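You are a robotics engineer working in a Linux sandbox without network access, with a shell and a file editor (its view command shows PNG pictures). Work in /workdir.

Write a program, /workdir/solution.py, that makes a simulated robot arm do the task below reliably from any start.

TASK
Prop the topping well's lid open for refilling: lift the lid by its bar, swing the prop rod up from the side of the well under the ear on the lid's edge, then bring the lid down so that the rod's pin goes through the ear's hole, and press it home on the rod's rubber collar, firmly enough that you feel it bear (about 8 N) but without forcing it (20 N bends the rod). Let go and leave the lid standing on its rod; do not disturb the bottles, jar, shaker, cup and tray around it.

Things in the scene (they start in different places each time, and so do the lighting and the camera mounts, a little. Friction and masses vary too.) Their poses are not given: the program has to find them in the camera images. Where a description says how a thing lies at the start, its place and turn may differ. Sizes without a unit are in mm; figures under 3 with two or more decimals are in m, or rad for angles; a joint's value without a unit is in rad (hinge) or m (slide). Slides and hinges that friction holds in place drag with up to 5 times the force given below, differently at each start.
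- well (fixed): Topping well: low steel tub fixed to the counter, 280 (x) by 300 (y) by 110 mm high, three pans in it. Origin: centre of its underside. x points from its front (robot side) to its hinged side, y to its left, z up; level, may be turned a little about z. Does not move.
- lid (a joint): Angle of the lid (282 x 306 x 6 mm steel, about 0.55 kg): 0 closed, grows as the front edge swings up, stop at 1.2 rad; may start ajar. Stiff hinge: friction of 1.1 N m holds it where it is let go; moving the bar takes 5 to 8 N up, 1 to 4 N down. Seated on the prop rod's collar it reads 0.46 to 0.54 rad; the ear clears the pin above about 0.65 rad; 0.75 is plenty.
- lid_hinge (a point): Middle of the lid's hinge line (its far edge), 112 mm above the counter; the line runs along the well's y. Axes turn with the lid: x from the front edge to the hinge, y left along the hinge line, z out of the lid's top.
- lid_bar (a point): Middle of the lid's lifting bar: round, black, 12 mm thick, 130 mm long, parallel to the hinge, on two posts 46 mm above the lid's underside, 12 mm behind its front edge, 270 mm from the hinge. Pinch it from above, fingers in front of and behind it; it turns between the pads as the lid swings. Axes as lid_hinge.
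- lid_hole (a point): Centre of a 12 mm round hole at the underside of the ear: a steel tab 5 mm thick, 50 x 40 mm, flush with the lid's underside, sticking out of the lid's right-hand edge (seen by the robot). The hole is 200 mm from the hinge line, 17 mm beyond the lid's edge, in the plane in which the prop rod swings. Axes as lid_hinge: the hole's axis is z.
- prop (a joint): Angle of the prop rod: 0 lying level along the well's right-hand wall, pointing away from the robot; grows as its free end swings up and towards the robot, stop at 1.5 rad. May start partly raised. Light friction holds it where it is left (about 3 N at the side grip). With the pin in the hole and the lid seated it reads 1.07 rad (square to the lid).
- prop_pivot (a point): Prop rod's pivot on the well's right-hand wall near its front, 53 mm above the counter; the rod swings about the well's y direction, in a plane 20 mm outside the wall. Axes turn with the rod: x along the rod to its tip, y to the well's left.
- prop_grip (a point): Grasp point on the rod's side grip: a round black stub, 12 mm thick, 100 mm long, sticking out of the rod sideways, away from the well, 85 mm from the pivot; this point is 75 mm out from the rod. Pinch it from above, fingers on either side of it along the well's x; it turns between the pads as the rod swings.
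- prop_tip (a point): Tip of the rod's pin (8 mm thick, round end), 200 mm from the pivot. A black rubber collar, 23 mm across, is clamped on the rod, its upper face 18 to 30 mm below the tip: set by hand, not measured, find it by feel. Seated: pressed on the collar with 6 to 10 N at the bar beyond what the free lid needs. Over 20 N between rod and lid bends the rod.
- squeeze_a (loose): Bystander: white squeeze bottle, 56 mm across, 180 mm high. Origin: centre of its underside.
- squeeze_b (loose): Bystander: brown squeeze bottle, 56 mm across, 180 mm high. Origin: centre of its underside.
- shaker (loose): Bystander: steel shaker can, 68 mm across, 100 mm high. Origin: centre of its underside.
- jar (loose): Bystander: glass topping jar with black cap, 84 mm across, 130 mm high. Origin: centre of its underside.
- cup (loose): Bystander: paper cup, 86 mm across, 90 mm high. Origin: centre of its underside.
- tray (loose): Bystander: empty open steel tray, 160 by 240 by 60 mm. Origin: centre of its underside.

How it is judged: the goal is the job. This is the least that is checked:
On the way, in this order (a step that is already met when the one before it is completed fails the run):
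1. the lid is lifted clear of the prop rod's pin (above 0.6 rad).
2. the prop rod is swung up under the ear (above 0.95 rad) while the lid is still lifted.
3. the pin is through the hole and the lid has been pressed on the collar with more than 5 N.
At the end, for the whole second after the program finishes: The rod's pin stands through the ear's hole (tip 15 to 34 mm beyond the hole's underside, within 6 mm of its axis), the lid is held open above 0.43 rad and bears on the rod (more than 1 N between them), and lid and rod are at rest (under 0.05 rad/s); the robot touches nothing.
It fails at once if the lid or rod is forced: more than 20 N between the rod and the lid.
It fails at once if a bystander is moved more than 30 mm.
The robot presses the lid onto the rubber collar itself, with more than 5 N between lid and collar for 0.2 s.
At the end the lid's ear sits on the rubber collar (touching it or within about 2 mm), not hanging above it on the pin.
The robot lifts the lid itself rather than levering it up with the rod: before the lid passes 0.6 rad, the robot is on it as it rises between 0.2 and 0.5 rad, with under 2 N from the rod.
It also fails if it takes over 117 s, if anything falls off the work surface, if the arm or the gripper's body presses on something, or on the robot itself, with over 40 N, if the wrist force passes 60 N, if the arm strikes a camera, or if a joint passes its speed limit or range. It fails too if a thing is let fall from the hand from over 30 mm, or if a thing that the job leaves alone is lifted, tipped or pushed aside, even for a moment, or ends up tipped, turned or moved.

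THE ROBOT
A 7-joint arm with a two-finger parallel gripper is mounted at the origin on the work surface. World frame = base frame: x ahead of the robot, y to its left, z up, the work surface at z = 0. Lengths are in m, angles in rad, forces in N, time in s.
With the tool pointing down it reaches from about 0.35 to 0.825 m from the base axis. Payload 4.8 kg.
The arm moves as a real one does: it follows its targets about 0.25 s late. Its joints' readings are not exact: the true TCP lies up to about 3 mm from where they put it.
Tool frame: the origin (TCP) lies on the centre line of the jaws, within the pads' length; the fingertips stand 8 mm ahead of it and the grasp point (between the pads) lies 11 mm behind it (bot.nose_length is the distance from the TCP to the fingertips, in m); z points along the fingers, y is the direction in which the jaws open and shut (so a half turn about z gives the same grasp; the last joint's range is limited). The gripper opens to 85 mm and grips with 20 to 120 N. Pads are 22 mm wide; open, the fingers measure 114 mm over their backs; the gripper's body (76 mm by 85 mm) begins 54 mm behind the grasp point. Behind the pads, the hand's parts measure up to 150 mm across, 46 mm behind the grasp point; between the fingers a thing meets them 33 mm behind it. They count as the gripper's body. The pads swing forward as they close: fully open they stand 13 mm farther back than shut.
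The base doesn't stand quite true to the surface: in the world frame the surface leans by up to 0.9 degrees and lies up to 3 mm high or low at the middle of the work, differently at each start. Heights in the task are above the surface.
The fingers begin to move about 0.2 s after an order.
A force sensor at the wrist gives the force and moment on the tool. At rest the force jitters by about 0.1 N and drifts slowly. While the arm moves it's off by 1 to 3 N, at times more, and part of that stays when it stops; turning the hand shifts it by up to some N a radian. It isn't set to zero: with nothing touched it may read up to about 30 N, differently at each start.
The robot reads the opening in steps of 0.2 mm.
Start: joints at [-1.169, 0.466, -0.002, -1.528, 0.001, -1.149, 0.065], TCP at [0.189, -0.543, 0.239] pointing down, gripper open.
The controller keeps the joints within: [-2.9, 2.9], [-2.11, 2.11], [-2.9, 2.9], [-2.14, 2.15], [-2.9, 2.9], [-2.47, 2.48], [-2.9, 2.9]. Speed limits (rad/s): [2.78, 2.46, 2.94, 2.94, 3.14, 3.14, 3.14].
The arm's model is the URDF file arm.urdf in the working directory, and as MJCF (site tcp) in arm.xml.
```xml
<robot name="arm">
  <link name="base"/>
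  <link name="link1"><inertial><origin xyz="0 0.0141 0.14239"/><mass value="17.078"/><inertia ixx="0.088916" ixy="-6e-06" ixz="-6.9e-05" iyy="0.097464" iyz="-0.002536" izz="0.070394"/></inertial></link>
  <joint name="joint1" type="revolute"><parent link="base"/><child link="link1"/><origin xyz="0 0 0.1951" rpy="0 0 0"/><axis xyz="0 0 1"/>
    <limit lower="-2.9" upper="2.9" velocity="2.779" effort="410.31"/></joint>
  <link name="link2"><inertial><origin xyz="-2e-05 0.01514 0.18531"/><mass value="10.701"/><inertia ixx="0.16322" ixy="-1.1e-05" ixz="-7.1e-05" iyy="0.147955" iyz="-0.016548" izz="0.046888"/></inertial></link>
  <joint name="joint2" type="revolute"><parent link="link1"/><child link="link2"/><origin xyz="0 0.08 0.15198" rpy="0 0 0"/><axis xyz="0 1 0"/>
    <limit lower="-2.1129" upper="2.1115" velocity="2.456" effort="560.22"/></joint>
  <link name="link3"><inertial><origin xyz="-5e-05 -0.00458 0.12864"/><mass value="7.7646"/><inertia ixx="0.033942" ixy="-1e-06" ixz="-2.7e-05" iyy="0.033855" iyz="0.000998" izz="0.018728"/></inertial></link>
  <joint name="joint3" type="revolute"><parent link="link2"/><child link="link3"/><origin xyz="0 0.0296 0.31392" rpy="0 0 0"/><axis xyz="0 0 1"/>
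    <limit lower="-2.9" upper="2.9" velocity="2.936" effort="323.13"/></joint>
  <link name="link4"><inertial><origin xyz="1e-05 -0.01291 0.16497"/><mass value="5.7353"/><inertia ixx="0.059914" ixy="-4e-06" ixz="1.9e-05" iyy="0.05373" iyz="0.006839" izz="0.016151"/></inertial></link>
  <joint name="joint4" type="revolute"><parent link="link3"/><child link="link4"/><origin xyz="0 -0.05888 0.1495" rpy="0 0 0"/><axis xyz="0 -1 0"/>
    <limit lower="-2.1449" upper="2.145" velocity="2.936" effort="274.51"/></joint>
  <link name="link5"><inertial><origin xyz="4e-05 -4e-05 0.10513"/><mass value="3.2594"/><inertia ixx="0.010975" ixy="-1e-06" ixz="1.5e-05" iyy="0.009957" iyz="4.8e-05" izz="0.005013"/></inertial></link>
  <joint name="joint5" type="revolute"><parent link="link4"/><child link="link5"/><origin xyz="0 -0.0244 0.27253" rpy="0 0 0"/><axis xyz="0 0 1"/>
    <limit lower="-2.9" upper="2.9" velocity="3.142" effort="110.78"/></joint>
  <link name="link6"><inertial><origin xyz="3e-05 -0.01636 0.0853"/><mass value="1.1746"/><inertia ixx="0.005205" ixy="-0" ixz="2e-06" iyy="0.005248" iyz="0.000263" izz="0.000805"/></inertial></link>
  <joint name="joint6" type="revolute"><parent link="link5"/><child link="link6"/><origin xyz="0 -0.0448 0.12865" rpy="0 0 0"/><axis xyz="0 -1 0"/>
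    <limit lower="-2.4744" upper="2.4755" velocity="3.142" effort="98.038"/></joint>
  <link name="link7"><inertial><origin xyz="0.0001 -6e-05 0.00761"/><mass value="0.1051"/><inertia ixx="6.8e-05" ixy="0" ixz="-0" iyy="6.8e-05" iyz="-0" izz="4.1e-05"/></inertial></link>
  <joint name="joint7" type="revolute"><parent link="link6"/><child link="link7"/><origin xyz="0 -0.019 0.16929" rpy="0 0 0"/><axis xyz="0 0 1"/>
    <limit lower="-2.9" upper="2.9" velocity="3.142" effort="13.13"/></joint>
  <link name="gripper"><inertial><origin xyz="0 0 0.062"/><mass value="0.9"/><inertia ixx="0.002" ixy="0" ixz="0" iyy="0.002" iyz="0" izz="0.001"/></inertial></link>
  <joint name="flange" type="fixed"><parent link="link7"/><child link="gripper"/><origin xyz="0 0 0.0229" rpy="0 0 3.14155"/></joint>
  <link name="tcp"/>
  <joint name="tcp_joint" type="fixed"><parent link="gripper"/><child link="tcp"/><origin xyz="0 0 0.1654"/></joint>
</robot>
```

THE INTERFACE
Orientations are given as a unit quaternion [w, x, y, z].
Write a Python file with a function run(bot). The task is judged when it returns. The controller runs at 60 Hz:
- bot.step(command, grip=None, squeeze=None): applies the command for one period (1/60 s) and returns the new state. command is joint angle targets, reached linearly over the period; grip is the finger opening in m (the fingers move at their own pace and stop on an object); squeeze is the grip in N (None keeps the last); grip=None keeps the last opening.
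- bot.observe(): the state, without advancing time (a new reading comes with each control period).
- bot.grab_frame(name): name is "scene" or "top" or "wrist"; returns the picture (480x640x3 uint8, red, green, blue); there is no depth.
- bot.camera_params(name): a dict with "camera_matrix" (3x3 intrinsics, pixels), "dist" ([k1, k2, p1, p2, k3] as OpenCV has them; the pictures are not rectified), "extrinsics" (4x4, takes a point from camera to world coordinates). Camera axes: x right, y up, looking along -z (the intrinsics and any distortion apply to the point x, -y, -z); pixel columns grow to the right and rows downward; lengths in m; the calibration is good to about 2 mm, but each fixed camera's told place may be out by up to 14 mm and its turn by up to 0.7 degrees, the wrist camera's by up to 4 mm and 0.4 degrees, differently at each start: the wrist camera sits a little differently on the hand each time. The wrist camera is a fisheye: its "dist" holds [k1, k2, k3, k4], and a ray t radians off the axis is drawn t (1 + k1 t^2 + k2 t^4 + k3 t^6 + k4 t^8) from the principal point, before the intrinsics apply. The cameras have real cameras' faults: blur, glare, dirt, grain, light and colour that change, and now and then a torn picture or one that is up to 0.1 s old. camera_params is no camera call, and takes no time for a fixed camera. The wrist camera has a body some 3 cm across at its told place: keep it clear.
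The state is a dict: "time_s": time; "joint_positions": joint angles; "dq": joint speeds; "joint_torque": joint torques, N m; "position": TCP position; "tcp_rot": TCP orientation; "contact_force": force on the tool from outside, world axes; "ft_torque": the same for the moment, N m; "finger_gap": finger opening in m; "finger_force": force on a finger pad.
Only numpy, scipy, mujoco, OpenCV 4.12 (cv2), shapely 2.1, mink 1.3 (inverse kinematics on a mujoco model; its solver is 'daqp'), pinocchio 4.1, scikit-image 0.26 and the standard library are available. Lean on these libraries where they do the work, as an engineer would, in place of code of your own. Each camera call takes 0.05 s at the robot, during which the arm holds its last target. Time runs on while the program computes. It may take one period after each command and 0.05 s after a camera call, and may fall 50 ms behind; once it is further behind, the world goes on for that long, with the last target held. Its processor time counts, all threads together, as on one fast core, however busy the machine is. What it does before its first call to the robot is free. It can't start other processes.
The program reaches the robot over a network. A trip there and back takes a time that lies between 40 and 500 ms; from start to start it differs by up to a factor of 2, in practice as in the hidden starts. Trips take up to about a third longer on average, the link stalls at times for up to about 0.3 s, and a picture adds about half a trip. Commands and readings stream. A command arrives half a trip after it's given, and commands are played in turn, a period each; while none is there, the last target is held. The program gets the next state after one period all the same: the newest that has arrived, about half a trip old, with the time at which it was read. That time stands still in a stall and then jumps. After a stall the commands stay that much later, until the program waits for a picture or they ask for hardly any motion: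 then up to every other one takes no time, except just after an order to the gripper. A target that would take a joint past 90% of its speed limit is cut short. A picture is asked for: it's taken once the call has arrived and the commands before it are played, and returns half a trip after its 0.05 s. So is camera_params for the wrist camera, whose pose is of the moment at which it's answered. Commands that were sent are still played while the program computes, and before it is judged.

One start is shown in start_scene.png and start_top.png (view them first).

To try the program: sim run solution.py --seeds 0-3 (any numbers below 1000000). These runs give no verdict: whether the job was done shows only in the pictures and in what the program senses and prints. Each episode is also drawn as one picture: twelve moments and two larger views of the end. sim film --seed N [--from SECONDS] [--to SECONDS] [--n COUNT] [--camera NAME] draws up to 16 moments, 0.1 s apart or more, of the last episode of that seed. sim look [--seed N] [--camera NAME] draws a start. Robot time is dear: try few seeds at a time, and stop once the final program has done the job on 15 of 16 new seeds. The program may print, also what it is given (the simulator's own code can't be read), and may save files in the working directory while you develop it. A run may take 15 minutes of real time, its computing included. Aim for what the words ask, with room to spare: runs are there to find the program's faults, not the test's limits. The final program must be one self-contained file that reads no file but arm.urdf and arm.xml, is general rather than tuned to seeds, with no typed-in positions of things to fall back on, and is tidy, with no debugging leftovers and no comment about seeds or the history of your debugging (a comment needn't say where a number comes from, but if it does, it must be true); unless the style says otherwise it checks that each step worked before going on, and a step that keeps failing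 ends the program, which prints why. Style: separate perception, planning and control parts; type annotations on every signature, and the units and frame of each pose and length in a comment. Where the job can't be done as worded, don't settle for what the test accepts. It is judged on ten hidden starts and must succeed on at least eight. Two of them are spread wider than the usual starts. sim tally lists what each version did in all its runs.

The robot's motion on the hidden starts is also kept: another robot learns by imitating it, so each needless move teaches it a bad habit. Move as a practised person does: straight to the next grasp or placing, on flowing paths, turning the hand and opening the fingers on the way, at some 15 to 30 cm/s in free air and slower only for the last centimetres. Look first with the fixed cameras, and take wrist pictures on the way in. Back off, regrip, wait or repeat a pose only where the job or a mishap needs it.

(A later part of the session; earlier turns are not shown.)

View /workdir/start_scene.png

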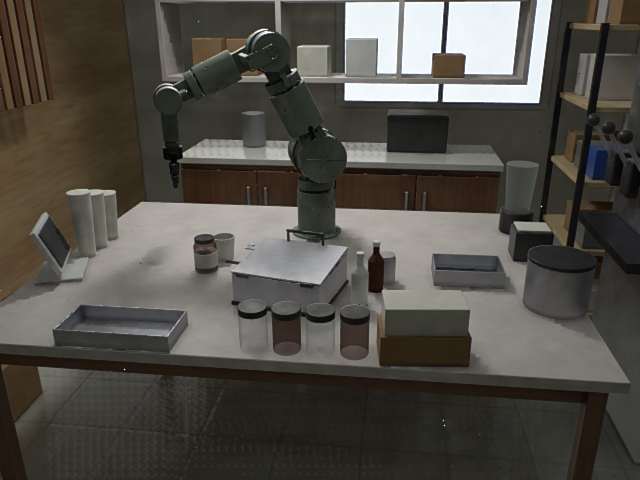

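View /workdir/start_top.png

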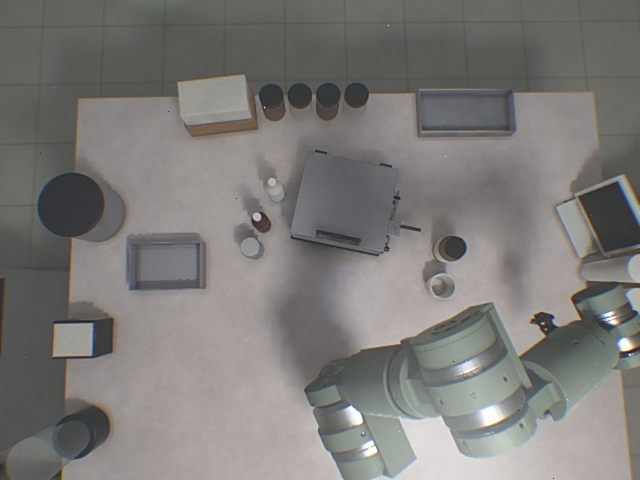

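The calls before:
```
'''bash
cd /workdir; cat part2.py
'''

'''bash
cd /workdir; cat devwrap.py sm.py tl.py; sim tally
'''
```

```text


# ======================================================================================
# Planning
# ======================================================================================

PERIOD = 1.0 / 60.0     # s
TRAVEL_SPEED = 0.28     # m/s in free air
OPENING = 0.044         # m, finger opening around a handle
NEARLY_SHUT = 0.020     # m, finger opening from which a pinch closes slowly
LID_RAISED = 0.73       # rad
LID_CLEAR = 0.68        # rad: the least that leaves the pin room to spare under the ear
ROD_RAISED = 1.066      # rad: square to the seated lid, less a little for the hole's curved path
ROD_TOLERANCE = 0.012   # rad: about the pin's play in the hole
SEATED_RANGE = (0.43, 0.56)   # rad, lid angles at which a contact can be the collar's

# Tool axes in the well frame: jaws along x, fingers down, camera on the side away from the tub.
HAND_DOWN = np.array([[0.0, -1.0, 0.0], [-1.0, 0.0, 0.0], [0.0, 0.0, -1.0]])

# Tool poses for wrist pictures, each on the way to the next grasp; m, well frame.
WELL_LOOK = pose(HAND_DOWN, np.array([-0.095, -0.130, 0.34]))
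GRIP_LOOK = pose(turn(0.28 * EX) @ HAND_DOWN, np.array([-0.045, -0.245, 0.18]))
PIN_LOOK = pose(HAND_DOWN, np.array([-0.075, -0.175, 0.37]))


def progress(length: float, speed: float, ramp: float = 0.45) -> Array:
    """Share of a path (`length` m) done after each period, at `speed` m/s with smooth ramps of `ramp` s."""
    cruise = max(round(length / speed / PERIOD), round(0.6 * ramp / PERIOD))
    rate = np.convolve(np.ones(cruise), np.hanning(round(ramp / PERIOD) + 2)[1:-1])
    return np.cumsum(rate) / rate.sum()


def flowing_path(start: Array, vias: list[Array], goal: Array) -> list[Array]:
    """Tool poses, one a period, from pose `start` to pose `goal`, rounding the points `vias`; m, world frame."""
    control = np.array([start[:3, 3], *vias, goal[:3, 3]])
    degree = min(2, len(control) - 1)
    knots = np.r_[[0.0] * degree, np.linspace(0.0, 1.0, len(control) - degree + 1), [1.0] * degree]
    curve = BSpline(knots, control, degree)(np.linspace(0.0, 1.0, 200))
    run_length = np.r_[0.0, np.cumsum(np.linalg.norm(np.diff(curve, axis=0), axis=1))]
    swivel = Rotation.from_matrix(goal[:3, :3] @ start[:3, :3].T).as_rotvec()
    shares = progress(max(run_length[-1], 0.25 * np.linalg.norm(swivel)), TRAVEL_SPEED)
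    places = np.transpose([np.interp(shares * run_length[-1], run_length, axis) for axis in curve.T])
    return [pose(turn(share * swivel) @ start[:3, :3], place) for share, place in zip(shares, places)]


def lid_angle_meeting(depth: float) -> float:
    """Lid angle (rad) at which the ear's underside is `depth` m below the raised pin's tip."""
    spot = apply(rod_pose(ROD_RAISED), (ROD_LENGTH - depth) * EX) - HINGE
    return float(np.arctan2(spot[2], -spot[0]))


@dataclass
class Handle:
    """A round handle on a hinged part, pinched from above with the jaws along the well's x."""
    name: str
    joint: int                            # place of the part's angle in the tracker's state
    part_pose: Callable[[float], Array]   # the part's pose (m, well frame) at an angle (rad)
    point: Array                          # m, in the part's frame
    depth: float                          # m, how far behind the TCP it is taken
    grip: float                           # m, finger opening ordered to hold it
    squeeze: float                        # N
    speed: float                          # m/s along its arc

    @property
    def lever(self) -> float:
        """Distance (m) of the handle from the part's axis."""
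        return float(np.hypot(self.point[0], self.point[2]))

    @property
    def width(self) -> float:
        """Finger opening (m) while the handle is held."""
        return max(self.grip, 2 * HANDLE_RADIUS)

    @property
    def play(self) -> float:
        """How far (m, along the well's x) the handle is off the jaws' centre when the rear pad pushes it."""
        return self.width / 2 - HANDLE_RADIUS

    def place(self, angle: float) -> Array:
        """Where the handle is (m, well frame) at an angle (rad)."""
        return apply(self.part_pose(angle), self.point)

    def angle_at(self, x: float) -> float:
        """The angle (rad) that puts the handle at `x` (m, well frame); the jaws fix only this coordinate."""
        ends = sorted(self.place(angle)[0] for angle in (0.0, 1.5))
        return brentq(lambda angle: self.place(angle)[0] - np.clip(x, *ends), 0.0, 1.5, xtol=1e-5)

    def tangent(self, angle: float) -> Array:
        """Direction (well frame) in which the handle moves as the angle (rad) grows."""
        return unit(self.place(angle + 1e-4) - self.place(angle - 1e-4))

    def grasp(self, angle: float) -> Array:
        """Tool pose (m, well frame) that has the handle between the pads at an angle (rad)."""
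        return pose(HAND_DOWN, self.place(angle) - self.depth * EZ)


LID_BAR = Handle("lid's bar", LID, lid_pose, BAR, depth=0.008, grip=0.0, squeeze=25.0, speed=0.085)
SIDE_GRIP = Handle("rod's side grip", ROD, rod_pose, GRIP, depth=0.008, grip=0.0, squeeze=20.0, speed=0.06)
# Going down, the bar is held with a little play: the hand then cannot strain the hinge or lift the lid,
# and the wrist feels only what the lid resists.
LOOSE_BAR = Handle("lid's bar", LID, lid_pose, BAR, depth=0.003, grip=0.017, squeeze=40.0, speed=0.06)


def beside_ear(x: float) -> Array:
    """Corner (m, well frame) over the side grip, at `x`, by which the hand clears the raised lid's ear."""
    return np.array([x, SIDE_GRIP.place(0.0)[1] - 0.008, PIN_LOOK[2, 3] + 0.01])


# ======================================================================================
# Control
# ======================================================================================

ARM_LAG = 0.3            # s by which the arm trails its targets
BUMP_FORCE = 20.0        # N at the wrist in free air
JAM_FORCE = 54.0         # N at the wrist while holding a handle
SEAT_FORCE = 8.0         # N at the bar, beyond what the free lid needs
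ENTRY_FORCE = 11.0       # N, likewise: the most for guiding the pin into the hole
TOUCH_FORCE = 1.5        # N, likewise: the least that counts as meeting the rod
SEAT_STIFFNESS = 5500.0  # N per m commanded at the bar, once the lid has met the rod
TRIES = 3


class FrictionLead:
    """Offsets of the joint targets that overcome the joints' friction while the hand is under load.

    Under load a joint that reverses falls behind its target, and that strains a firm grasp.
    """
    FRICTION = np.array([20.6, 30.0, 13.2, 22.2, 7.5, 5.7, 0.7])                   # N m, from logged torques
    STIFFNESS = np.array([5800.0, 8400.0, 4400.0, 3600.0, 1550.0, 1300.0, 400.0])  # N m/rad, likewise

    def __init__(self, resting: Array) -> None:
        """`resting` is what the servos exert beyond gravity (N m) when the load begins."""
        self.resting = np.clip(resting, -self.FRICTION, self.FRICTION)
        self.wanted = self.resting

    def offsets(self, motion: Array) -> Array:
        """Offsets (rad) after the joints' planned `motion` (rad) of one period."""
        self.wanted = np.clip(self.wanted + 8.0 * self.STIFFNESS * motion, -self.FRICTION, self.FRICTION)
        return (self.wanted - self.resting) / self.STIFFNESS


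class Arm:
    """Streams tool poses to the robot and keeps its readings."""

    def __init__(self, bot: Any) -> None:
        model = mujoco.MjModel.from_xml_path("arm.xml")
        self.bot = bot
        self.kinematics = mink.Configuration(model)
        # Place outweighs direction, so the hand leans a little where the elbow can fold no further.
        self.reach = mink.FrameTask("tcp", "site", position_cost=10.0, orientation_cost=0.3)
        self.elbow = mink.PostureTask(model, cost=np.array([0.0, 0.0, 0.1, 0.0, 0.0, 0.0, 0.0]))
        self.elbow.set_target(np.zeros(7))
        self.limits = [mink.ConfigurationLimit(model, min_distance_from_limits=0.03)]
        self.reading = bot.observe()
        self.kinematics.update(self.reading["joint_positions"])
        self.target = self.tool                                          # m, world frame
        self.forces = deque([self.reading["contact_force"]], maxlen=12)  # N, world frame
        self.zero = self.forces[0]                                       # N, world frame
        self.stale = 0                                                   # periods without a new reading
        self.lead: FrictionLead | None = None

    @property
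    def tool(self) -> Array:
        """Measured pose of the tool; m, world frame."""
        rotation = Rotation.from_quat(self.reading["tcp_rot"], scalar_first=True).as_matrix()
        return pose(rotation, self.reading["position"])

    @property
    def gap(self) -> float:
        """Finger opening, m."""
        return self.reading["finger_gap"]

    @property
    def force(self) -> Array:
        """Force on the tool over the last 0.1 s; N, world frame."""
        return np.mean(list(self.forces)[-6:], axis=0) - self.zero

    def tare(self) -> None:
        """Take the present force as that of touching nothing."""
        self.zero = np.mean(self.forces, axis=0)

    def brace(self) -> None:
        """Lead the joints against their friction until `relax`."""
        model = self.kinematics.model
        data = mujoco.MjData(model)
        data.qpos[:] = self.reading["joint_positions"]
        mujoco.mj_forward(model, data)
        self.lead = FrictionLead(self.reading["joint_torque"] - data.qfrc_bias)

    def relax(self) -> None:
        self.lead = None

    def step(self, target: Array, grip: float | None = None, squeeze: float | None = None) -> None:
        """Command a tool pose (m, world frame), a finger opening (m) and a squeeze (N) for one period."""
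        joints_before = self.kinematics.q
        self.reach.set_target(mink.SE3.from_matrix(target))
        for _ in range(2):
            rate = mink.solve_ik(self.kinematics, [self.reach, self.elbow], 1.0, "daqp", 1e-6, limits=self.limits)
            self.kinematics.integrate_inplace(rate, 1.0)
        if np.linalg.norm(self.reach.compute_error(self.kinematics)[:3]) > 0.003:
            raise StepFailed("the hand's path is out of the arm's reach")
        joints = self.kinematics.q
        if self.lead is not None:
            joints = joints + self.lead.offsets(joints - joints_before)
        read_at, self.target = self.reading["time_s"], target
        self.reading = self.bot.step(joints, grip=grip, squeeze=squeeze)
        self.stale = self.stale + 1 if self.reading["time_s"] == read_at else 0
        self.forces.append(self.reading["contact_force"])

    def hold_until(self, done: Callable[[], bool], timeout: float) -> bool:
        """Keep the target until `done`, for `timeout` s at most."""
        for _ in range(round(timeout / PERIOD)):
            if done():
                return True
            self.step(self.target)
        return done()

    def hold(self, seconds: float) -> None:
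        self.hold_until(lambda: False, seconds)

    def travel(self, vias: list[Array], goal: Array, grip: float | None = None) -> None:
        """Go through free air to pose `goal` by the points `vias` (m, world frame), setting the opening (m)."""
        for number, target in enumerate(flowing_path(self.target, vias, goal)):
            self.step(target, grip if number == 0 else None)
            # The first readings may still be those of the last grasp.
            if number * PERIOD > ARM_LAG and np.linalg.norm(self.force) > BUMP_FORCE:
                raise StepFailed("the hand met something on its way")


class Cameras:
    """Takes pictures and pairs them with their cameras' poses."""

    def __init__(self, bot: Any, arm: Arm) -> None:
        self.bot, self.arm = bot, arm
        self.unused = {name: self._take_fixed(name) for name in ("top", "scene")}
        asked = bot.observe()["time_s"]
        self.lens = bot.camera_params("wrist")
        arm.reading = bot.observe()
        self.trip = float(np.clip(arm.reading["time_s"] - asked, 0.15, 0.6))   # s, to the robot and back
        self.mount = np.linalg.inv(arm.tool) @ self.lens["extrinsics"]         # m, tool frame

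    def _grey(self, name: str) -> Array:
        return cv2.cvtColor(self.bot.grab_frame(name), cv2.COLOR_RGB2GRAY).astype(np.float32)

    def _take_fixed(self, name: str) -> View:
        lens = self.bot.camera_params(name)
        return View(self._grey(name), lens["camera_matrix"], lens["dist"], lens["extrinsics"])

    def fixed(self, name: str) -> View:
        """A picture from a fixed camera that has not been handed out before."""
        return self.unused.pop(name, None) or self._take_fixed(name)

    def wrist(self) -> View:
        """A wrist picture, taken once the arm has caught up with its target."""
        self.arm.hold(ARM_LAG + 0.15)
        grey = self._grey("wrist")
        self.arm.reading = self.bot.observe()
        tool = self.arm.tool
        return View(grey, self.lens["camera_matrix"], self.lens["dist"], tool @ self.mount, tool, self.arm.gap)


class Hold:
    """The hand on a handle, turning its part about the hinge."""
    GIVE = 0.00006      # m per N of strain, in one delay
    SLACK = 7.0         # N of strain that is not given way to
    MAX_GIVE = 0.012    # m
    ROLL = 0.004        # m per rad by which a handle is taken to roll along the pads
    BEND = 0.00003      # m per N by which the fingers yield sideways

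    def __init__(self, arm: Arm, handle: Handle, well: Array, angle: float, trip: float) -> None:
        """`well` is the well's pose (m, world frame), `angle` the part's (rad), `trip` the link's round trip (s)."""
        self.arm, self.handle, self.well, self.angle = arm, handle, well, angle
        self.to_well = np.linalg.inv(well)
        self.offset = np.zeros(3)   # m, well frame: the hand off its planned arc
        self.shift = 0.0            # m, well x: the jaws' reading less the seen place of the handle in them
        self.sent = [angle]         # rad, one a period
        self.delay = round((1.3 * trip + ARM_LAG) / PERIOD)   # periods from a command to its reading

    @property
    def felt_x(self) -> float:
        """Where the jaws say the handle is; m, along the well's x."""
        between_pads = apply(self.to_well @ self.arm.tool, (self.offset[2] - self.handle.depth) * EZ)
        return between_pads[0] + self.handle.play + self.BEND * self.force[0] - self.shift

    @property
    def felt_angle(self) -> float:
        """The part's angle (rad) by where the jaws are."""
        return self.handle.angle_at(self.felt_x)

    @property
    def force(self) -> Array:
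        """Force of the handle on the hand; N, well frame."""
        return self.arm.force @ self.well[:3, :3]

    def under_way(self, margin: float = 0.0) -> float:
        """Turn (rad) that has been commanded but may not show in the readings yet; `margin` s widens the wait."""
        periods = self.delay + self.arm.stale + round(margin / PERIOD)
        return self.angle - self.sent[max(0, len(self.sent) - 1 - periods)]

    def close(self) -> None:
        """Close the jaws as they arrive about the handle, gently for the last millimetres."""
        def arrived() -> bool:
            miss = (self.arm.reading["position"] - self.arm.target[:3, 3]) @ self.well[:3, :3]   # m, well frame
            return abs(miss[0]) < 0.002 and np.linalg.norm(miss) < 0.005

        def shut() -> bool:
            if self.handle.play > 0.0:
                return self.arm.gap < self.handle.width + 0.001
            return self.arm.reading["finger_force"] > 0.8 * self.handle.squeeze or self.arm.gap < HANDLE_RADIUS

        self.arm.hold_until(arrived, 2.0)
        self.arm.step(self.arm.target, NEARLY_SHUT, self.handle.squeeze)
        self.arm.hold(0.15)
        self.arm.tare()
        if self.handle.play == 0.0:
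            for grip in np.arange(NEARLY_SHUT, self.handle.width - 0.002, -0.03 * PERIOD):
                self.arm.step(self.arm.target, grip)
        self.arm.step(self.arm.target, self.handle.grip)
        self.arm.hold_until(shut, 2.5)
        self.arm.hold(0.1)
        if abs(self.arm.gap - self.handle.width) > 0.004:
            raise LostGrasp(f"the {self.handle.name} is not between the fingers")

    def anchor(self) -> None:
        """Learn from a firm pinch, which centres the jaws on the handle, how far their reading is out."""
        self.shift += self.felt_x - self.handle.place(self.angle)[0]

    def open(self) -> float:
        """Let go; returns the angle (rad) at which the part is left."""
        self.arm.relax()
        self.arm.step(self.arm.target, OPENING)
        for _ in range(round(2.5 / PERIOD)):
            angle = self.felt_angle
            self.arm.step(self.arm.target)
            if self.arm.gap > self.handle.width + 0.002:
                return angle
        raise StepFailed("the fingers do not open")

    def _command(self, angle: float) -> None:
        """Command the part to `angle` (rad) for one period."""
        if np.linalg.norm(self.force) > JAM_FORCE:
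            raise LostGrasp(f"the {self.handle.name} is jammed in the fingers")
        if self.arm.gap < HANDLE_RADIUS:
            raise LostGrasp(f"the {self.handle.name} slipped out of the fingers")
        self.angle = angle
        self.sent.append(angle)
        self.arm.step(self.well @ pose(np.eye(3), self.offset) @ self.handle.grasp(angle))

    def swing_to(self, goal: float) -> None:
        """Take the part along its arc to `goal` (rad), slowing and giving way to what only strains the hinge."""
        start, clock = self.angle, 0.0
        shares = progress(abs(goal - start) * self.handle.lever, self.handle.speed, ramp=0.7)
        self.arm.brace()
        while clock < len(shares) - 1:
            force, tangent = self.force, self.handle.tangent(self.felt_angle)
            strain = force - (force @ tangent) * tangent   # N, well frame
            if self.arm.stale < 4:
                self.offset += self.GIVE / self.delay * unit(strain) * max(0.0, np.linalg.norm(strain) - self.SLACK)
            clock += np.interp(np.linalg.norm(strain), (18.0, 35.0), (1.0, 0.3))
            angle = start + np.interp(clock, np.arange(len(shares)), shares) * (goal - start)
            # A rising handle rolls down one pad; unless the hand rises by that much more, it wedges.
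            self.offset[2] += self.ROLL * max(0.0, angle - self.angle)
            self.offset = np.clip(self.offset, -self.MAX_GIVE, self.MAX_GIVE)
            self._command(angle)

    def ease_to(self, goal: float, sense: float, tolerance: float) -> None:
        """After a swing in the direction `sense`, go on until the part rests within `tolerance` of `goal` (rad)."""
        for _ in range(round(10.0 / PERIOD)):
            short, under_way = sense * (goal - self.felt_angle), sense * self.under_way(margin=0.3)
            if short >= tolerance or abs(under_way) >= 2.0 * tolerance:
                self._command(self.angle + sense * 8.0 * max(0.0, short - under_way) * PERIOD)
            elif short > -1.5 * tolerance:
                return
            else:
                sense = -sense
        raise LostGrasp(f"the {self.handle.name} does not come to its place")

    def press_home(self, collar_depth: float) -> float | None:
        """Lower the lid over the pin until it bears on the collar, seen about `collar_depth` m below the tip.

        Wherever the lid may meet the rod the hand creeps, so slowly that the travel under way cannot
        build up more than the allowed force. Returns the force borne (N at the bar), or None if the
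        pin's tip stops the lid.
        """
        lever, rate, borne_for = self.handle.lever, 0.0, 0.0                    # m, rad/s, s
        stiffness = SEAT_STIFFNESS * lever                                      # N/rad
        tip, collar = lid_angle_meeting(0.0), lid_angle_meeting(collar_depth)   # rad
        tip_doubt, collar_doubt = 0.003 / lever, 0.004 / lever                  # rad
        angles = deque([self.felt_angle], maxlen=10)                            # rad
        free_pushes: deque[float] = deque(maxlen=50)                            # N, while the lid sinks freely
        for _ in range(round(30.0 / PERIOD)):
            angle = self.felt_angle
            if angle < SEATED_RANGE[0]:
                raise StepFailed("the lid sinks without meeting the rod's collar")
            angles.append(angle)
            push = float(self.force @ self.handle.tangent(angle))
            sinking = angles[0] - angle > 0.0003 / lever and angle < self.sent[0] - 0.03
            if sinking and (angle > tip + tip_doubt or collar + collar_doubt < angle < tip - 2 * tip_doubt):
                free_pushes.append(push)
            free = float(np.median(free_pushes)) if free_pushes else push
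            bearing = push - free
            borne_for = borne_for + PERIOD if bearing > SEAT_FORCE - 1.3 else 0.0
            if borne_for > 0.3 and angle < SEATED_RANGE[1]:
                return bearing
            if borne_for > 1.2:
                return None

            if angle > tip - tip_doubt:
                slow_from, allowed = tip + tip_doubt, ENTRY_FORCE
            else:
                slow_from, allowed = collar + collar_doubt, SEAT_FORCE
            trailing = self.handle.play / lever / self.handle.tangent(angle)[0] + 0.5 * max(free, 0.0) / stiffness
            creep = (allowed - TOUCH_FORCE) / stiffness / (self.delay * PERIOD)
            approach = 5.0 * max(0.0, self.angle + trailing - slow_from)
            rate = min(rate + 0.5 * PERIOD, self.handle.speed / lever, creep + approach)
            if bearing > 2 * TOUCH_FORCE or angle < slow_from + 0.01 and (bearing > TOUCH_FORCE or self.arm.stale > 6):
                rate = min(rate, 4.0 * max(0.0, 0.8 * (allowed + 0.5 - bearing) / stiffness + self.under_way()))
            # The hand sinks a little faster than the bar, so that the pad's friction drags it down.
            self.offset[2] = np.interp(self.sent[0] - self.angle, (0.0, 0.04, 0.3), (0.0, -0.004, -0.009))
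            self._command(self.angle - rate * PERIOD)
        raise StepFailed("the lid does not come to bear on the rod")


# ======================================================================================
# The job
# ======================================================================================

class Job:
    """The steps of the job in their order, each checked before the next."""

    def __init__(self, bot: Any) -> None:
        self.tracker = WellTracker()
        self.arm = Arm(bot)
        self.cameras = Cameras(bot, self.arm)

    def angle(self, handle: Handle) -> float:
        """Estimated angle (rad) of the handle's part."""
        return max(0.0, self.tracker.state[handle.joint])

    def over(self, handle: Handle, height: float) -> Array:
        """The point (m, well frame) `height` m over the handle's grasp."""
        return handle.grasp(self.angle(handle))[:3, 3] + height * EZ

    def go(self, vias: list[Array], goal: Array, grip: float | None = None) -> None:
        """Travel to the tool pose `goal` by the points `vias` (m, well frame), setting the opening `grip` (m)."""
        well = self.tracker.well
        self.arm.travel([apply(well, via) for via in vias], well @ goal, grip)

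    def look(self, vias: list[Array], place: Array, fit: Callable[[View], bool], what: str) -> None:
        """Go to the tool pose `place` by `vias` (m, well frame) and fit a wrist picture; if need be, from higher up."""
        for attempt in range(TRIES):
            self.go([] if attempt else vias, pose(np.eye(3), attempt * np.array([0.0, -0.01, 0.02])) @ place)
            if fit(self.cameras.wrist()):
                return
        raise StepFailed(f"the wrist camera cannot make out {what}")

    def reach_for(self, handle: Handle, vias: list[Array]) -> Hold:
        """Bring the open fingers around a handle by the points `vias` (m, well frame)."""
        self.go(vias, handle.grasp(self.angle(handle)), OPENING)
        return Hold(self.arm, handle, self.tracker.well, self.angle(handle), self.cameras.trip)

    def find_well(self) -> None:
        if not any(self.tracker.find_in_top_view(self.cameras.fixed("top")) for _ in range(TRIES)):
            raise StepFailed("the top camera cannot find the well")
        # Should this fail, the wrist camera finds the lid's angle alone, if less exactly.
        self.tracker.find_lid_in_side_view(self.cameras.fixed("scene"))
        self.look([], WELL_LOOK, self.tracker.find_in_wrist_view, "the lid and its bar")

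    def lift_lid(self, vias: list[Array]) -> None:
        """Take the bar by way of `vias` (m, well frame) and leave the lid clear of the pin."""
        for _ in range(TRIES):
            hold = self.reach_for(LID_BAR, vias)
            try:
                hold.close()
                hold.swing_to(LID_RAISED)
                if not self.arm.hold_until(lambda: hold.felt_angle > LID_CLEAR + 0.02, 1.5):
                    hold.ease_to(LID_RAISED, 1.0, 0.02)
                self.tracker.assume(LID, hold.open() - 0.003, 0.006)
                return
            except LostGrasp as mishap:
                print(f"Trying again: {mishap}.")
                left_at = hold.open()
            self.tracker.assume(LID, (hold.sent[0] + left_at) / 2, 0.03 + abs(left_at - hold.sent[0]) / 6)
            place = WELL_LOOK.copy()
            place[2, 3] = max(place[2, 3], LID_BAR.place(left_at)[2] + 0.12)
            self.look([LID_BAR.place(left_at) + 0.12 * EZ], place,
                      lambda view: self.tracker.update(view, ("lid", "ear")), "the lid")
            vias = [self.over(LID_BAR, 0.11)]
        raise StepFailed("the lid cannot be lifted by its bar")

    def look_at_grip(self) -> None:
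        self.look([self.over(LID_BAR, 0.07), beside_ear(GRIP_LOOK[0, 3])], GRIP_LOOK,
                  lambda view: self.tracker.update(view, ("grip",), ROD_START_RANGE), "the rod's side grip")

    def look_at_pin(self, vias: list[Array], angle: float, doubt: float) -> None:
        """Go by `vias` (m, well frame) and measure the rod, which is within `doubt` of `angle` (rad)."""
        self.tracker.assume(ROD, angle, doubt / 2)
        span = (angle - doubt, angle + doubt)
        self.look(vias, PIN_LOOK, lambda view: self.tracker.update(view, ("grip", "collar"), span), "the raised rod")
        if self.angle(LID_BAR) < LID_CLEAR:
            raise StepFailed("the lid has not stayed up")

    def rod_is_set(self) -> bool:
        return abs(self.angle(SIDE_GRIP) - ROD_RAISED) < ROD_TOLERANCE

    def set_rod(self, vias: list[Array]) -> None:
        """Take the side grip by way of `vias` (m, well frame) and swing the pin into line with the hole."""
        shift: float | None = None   # m, well x: the jaws' error, once a picture has shown it
        for _ in range(TRIES):
            hold, doubt = self.reach_for(SIDE_GRIP, vias), 0.06
            sense = np.sign(ROD_RAISED - hold.angle)
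            try:
                hold.close()
                if shift is None:
                    hold.anchor()
                else:
                    hold.shift = shift
                hold.swing_to(ROD_RAISED - 0.008 * sense)
                hold.ease_to(ROD_RAISED, sense, 0.004)
                left_at = expected = hold.open()
            except LostGrasp as mishap:
                print(f"Trying again: {mishap}.")
                left_at = hold.open()
                expected, doubt = (hold.sent[0] + left_at) / 2, 0.2 + abs(left_at - hold.sent[0]) / 2
            self.look_at_pin([beside_ear(SIDE_GRIP.place(left_at)[0])], expected, doubt)
            if self.rod_is_set():
                return
            error = SIDE_GRIP.place(left_at)[0] - self.over(SIDE_GRIP, 0.0)[0]   # m, well x
            shift = hold.shift + error if abs(error) < 0.003 else None
            vias = [beside_ear(self.over(SIDE_GRIP, 0.0)[0])]
        raise StepFailed("the pin cannot be lined up with the hole")

    def seat_lid(self) -> float | None:
        """Bring the lid down and let go; returns the force it bore (N at the bar), or None if the pin missed."""
        hold = self.reach_for(LOOSE_BAR, [self.over(LID_BAR, 0.09)])
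        hold.close()
        borne = hold.press_home(self.tracker.state[COLLAR])
        self.tracker.assume(LID, hold.open(), 0.006)
        return borne

    def run(self) -> None:
        self.find_well()
        self.lift_lid([self.over(LID_BAR, 0.09)])
        self.look_at_grip()
        self.set_rod([self.over(SIDE_GRIP, 0.05)])
        for _ in range(TRIES):
            borne = self.seat_lid()
            if borne is not None:
                self.go([], pose(HAND_DOWN, self.over(LID_BAR, 0.08)))
                print(f"Done: the lid stands on its rod at {self.angle(LID_BAR):.3f} rad, pressed with {borne:.1f} N.")
                return
            print("Trying again: the pin met the ear beside its hole.")
            self.lift_lid([])
            self.look_at_pin([self.over(LID_BAR, 0.09)], ROD_RAISED, 0.12)
            if not self.rod_is_set():
                self.set_rod([beside_ear(self.over(SIDE_GRIP, 0.0)[0])])
        raise StepFailed("the pin does not go through the hole")


def run(bot: Any) -> None:
    job = Job(bot)
    try:
        job.run()
    except StepFailed as failure:
        job.arm.relax()
        bot.step(job.arm.reading["joint_positions"], grip=OPENING)
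        print(f"Stopped: {failure}.")
```

```text


# ---- dev logging ----
import pickle as _pk, os as _os
np.set_printoptions(precision=4, suppress=True, linewidth=200)
_run = run
class _Bot:
    def __init__(s, b): s.b = b; s.log = []; s.pics = []; s.marks = []; s.par = {}; s.nose_length = b.nose_length; s.Unreachable = b.Unreachable
    def observe(s): return s.b.observe()
    def camera_params(s, n): p = s.b.camera_params(n); s.par[n] = p; s.par[n + '_s'] = s.b.observe(); return p
    def grab_frame(s, n): im = s.b.grab_frame(n); s.pics.append((n, im, s.b.observe(), len(s.log))); return im
    def step(s, q, grip=None, squeeze=None): r = s.b.step(q, grip=grip, squeeze=squeeze); s.log.append((np.array(q), grip, r)); return r
    def mark(s, m): s.marks.append((len(s.log), m))
_fits = []
_of = WellTracker._fit
def _fit(self, model, view, *a, **k):
    pre = (self.state.copy(), self.covariance.copy()); ok = _of(self, model, view, *a, **k); _fits.append((pre, ok, self.state.copy())); return ok
WellTracker._fit = _fit
def run(bot):
    b = _Bot(bot)
    try: _run(b)
    finally:
        import time
        tag = f"{abs(b.par['top']['extrinsics'][0,3]*1e6):.0f}_{int(time.time())%100000}"
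        print('log', tag)
        _pk.dump(dict(log=b.log, pics=b.pics, marks=b.marks, par=b.par, fits=_fits), open(f'd/r{tag}.pkl', 'wb'))
_bot = []
def _wrap(cls, name):
    f = getattr(cls, name)
    def g(self, *a, **k):
        self.arm.bot.mark(name); r = f(self, *a, **k)
        if name == 'open': print(f'  left {self.handle.name} at {r:.4f}')
        if name == 'press_home': print(f'  collar predicted {lid_angle_meeting(a[0]):.4f} trip-delay {self.delay}')
        if name == 'look': print('  look', self.tracker.state[:9])
        return r
    setattr(cls, name, g)
for _n in ('close', 'open', 'swing_to', 'ease_to', 'press_home'): _wrap(Hold, _n)
_wrap(Job, 'look')
import sys,pickle,glob,os,numpy as np
import part1 as S
for f in sorted(glob.glob('d/r*.pkl'),key=os.path.getmtime)[-int(sys.argv[1]):]:
    d=pickle.load(open(f,'rb'));L=[x[2] for x in d['log']];W=S.well_pose(d['fits'][-1][2]);F=np.array([s['contact_force'] for s in L])@W[:3,:3]
    F=np.array([F[max(0,i-2):i+1].mean(0) for i in range(len(F))]);P=S.apply(np.linalg.inv(W),np.array([s['position'] for s in L]));M=d['marks']+[(len(L),'end')];o=f[3:-4]+' '+''.join('TF'[not x[1]] for x in d['fits'])
    for k,(i,m) in enumerate(M[:-1]):
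        j=M[k+1][0];dur=(j-i)/60
        if m=='close':
            g=[n for n in range(i,j) if d['log'][n][1] is not None][0];z=F[g];o+=f' | c{dur:.1f}s {np.linalg.norm(F[i:j]-z,axis=1).max():.0f}N'
        if m in('swing_to','ease_to'): o+=f' {m[0]}{dur:.1f}s {np.linalg.norm(F[i:j+(35 if M[k+1][1]=="open" else 0)]-z,axis=1).max():.0f}N'
        if m=='swing_to' and abs(P[i,1])<.05:
            a=np.arccos((.14-P[i:j+35,0])/.2739);G=F[i:j+35]-z;r=G[:,0]*np.cos(a)-G[:,2]*np.sin(a);o+=f'(r {r.min():.0f}..{r.max():.0f})'
        if m=='press_home':
            a=np.arccos((.14-P[i:j+40,0]-.0025)/.2739);ph=a-.1688;Ft=(F[i:j+40,0]-z[0])*np.sin(a)+(F[i:j+40,2]-z[2])*np.cos(a);w=(ph<.585)&(ph>.55);fr=np.median(Ft[w]) if w.any() else np.median(Ft[ph<.7]);b=Ft-fr;e=(ph<.625)&(ph>.57)
            o+=f' p{dur:.1f}s |F|{np.linalg.norm(F[i:j]-z,axis=1).max():.0f} free {fr:.1f} entry {b[e].max():.1f} peak {b.max():.1f} t>5.5 {(b>5.5).sum()/60:.1f}'
    print(o,'j4',round(min(s['joint_positions'][3] for s in L),2))
import sys,pickle,glob,os,numpy as np
from survey import fk
import part1 as S
np.set_printoptions(precision=1,suppress=True,linewidth=200,floatmode='fixed')
f=sorted(glob.glob(f'd/r*{sys.argv[1]}*.pkl'),key=os.path.getmtime)[-1];d=pickle.load(open(f,'rb'))
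W=S.well_pose(d['fits'][-1][2]);Wi=np.linalg.inv(W);f0=d['log'][0][2]['contact_force'];mk=dict(d['marks'])
st=int(sys.argv[2]);a=int(sys.argv[3]) if len(sys.argv)>3 else 0;b=int(sys.argv[4]) if len(sys.argv)>4 else 99999
for i,(q,g,s) in enumerate(d['log']):
    if i in mk: print('--',i,mk[i])
    if i%st==0 and a<=i<b:
        c=S.apply(Wi,fk(q)[0]);p=S.apply(Wi,s['position']);F=(np.mean([x[2]['contact_force'] for x in d['log'][max(0,i-2):i+1]],0)-f0)@W[:3,:3]
        h=S.lid_pose;t=np.array([np.sin(np.arccos((.14-p[0])/.2739)),0,(.14-p[0])/.2739]);print(i,f"{s["time_s"]:.2f}",c*1e3,p*1e3,"F",F,f"gap {s["finger_gap"]*1e3:.1f} {s["finger_force"]:.0f}", f"phi {np.arccos((.14-p[0])/.2739)-.1688:.3f} Ft {F@t:.1f}" if p[1]>-.05 else "")
version 1, probe.py: 2 runs, on seeds 0-1; peak wrist force 0 N, highest fall 0 mm, largest shift of a thing to be left alone 0 mm
version 2, survey.py: 1 runs, on seeds 1; peak wrist force 2 N, highest fall 0 mm, largest shift of a thing to be left alone 0 mm
version 3, dev.py: 1 runs, on seeds 1; peak wrist force 66 N, highest fall 0 mm, largest shift of a thing to be left alone 0 mm
version 4, dev.py: 1 runs, on seeds 1; peak wrist force 54 N, highest fall 0 mm, largest shift of a thing to be left alone 0 mm
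version 5, dev.py: 1 runs, on seeds 1; peak wrist force 42 N, highest fall 0 mm, largest shift of a thing to be left alone 0 mm
version 6, dev.py: 1 runs, on seeds 1; peak wrist force 35 N, highest fall 0 mm, largest shift of a thing to be left alone 0 mm
version 7, dev.py: 1 runs, on seeds 1; peak wrist force 34 N, highest fall 0 mm, largest shift of a thing to be left alone 0 mm
version 8, dev.py: 4 runs, on seeds 2-5; peak wrist force 50 N, highest fall 0 mm, largest shift of a thing to be left alone 0 mm
version 9, dev.py: 2 runs, on seeds 2-3; peak wrist force 40 N, highest fall 0 mm, largest shift of a thing to be left alone 0 mm
version 10, dev.py: 4 runs, on seeds 6,11,20,33; peak wrist force 32 N, highest fall 0 mm, largest shift of a thing to be left alone 0 mm
version 11, dev.py: 3 runs, on seeds 6,11,20; peak wrist force 44 N, highest fall 0 mm, largest shift of a thing to be left alone 0 mm
version 12, dev.py: 4 runs, on seeds 3,6,9,26; peak wrist force 33 N, highest fall 0 mm, largest shift of a thing to be left alone 0 mm
The program as it stands hasn't run.
```

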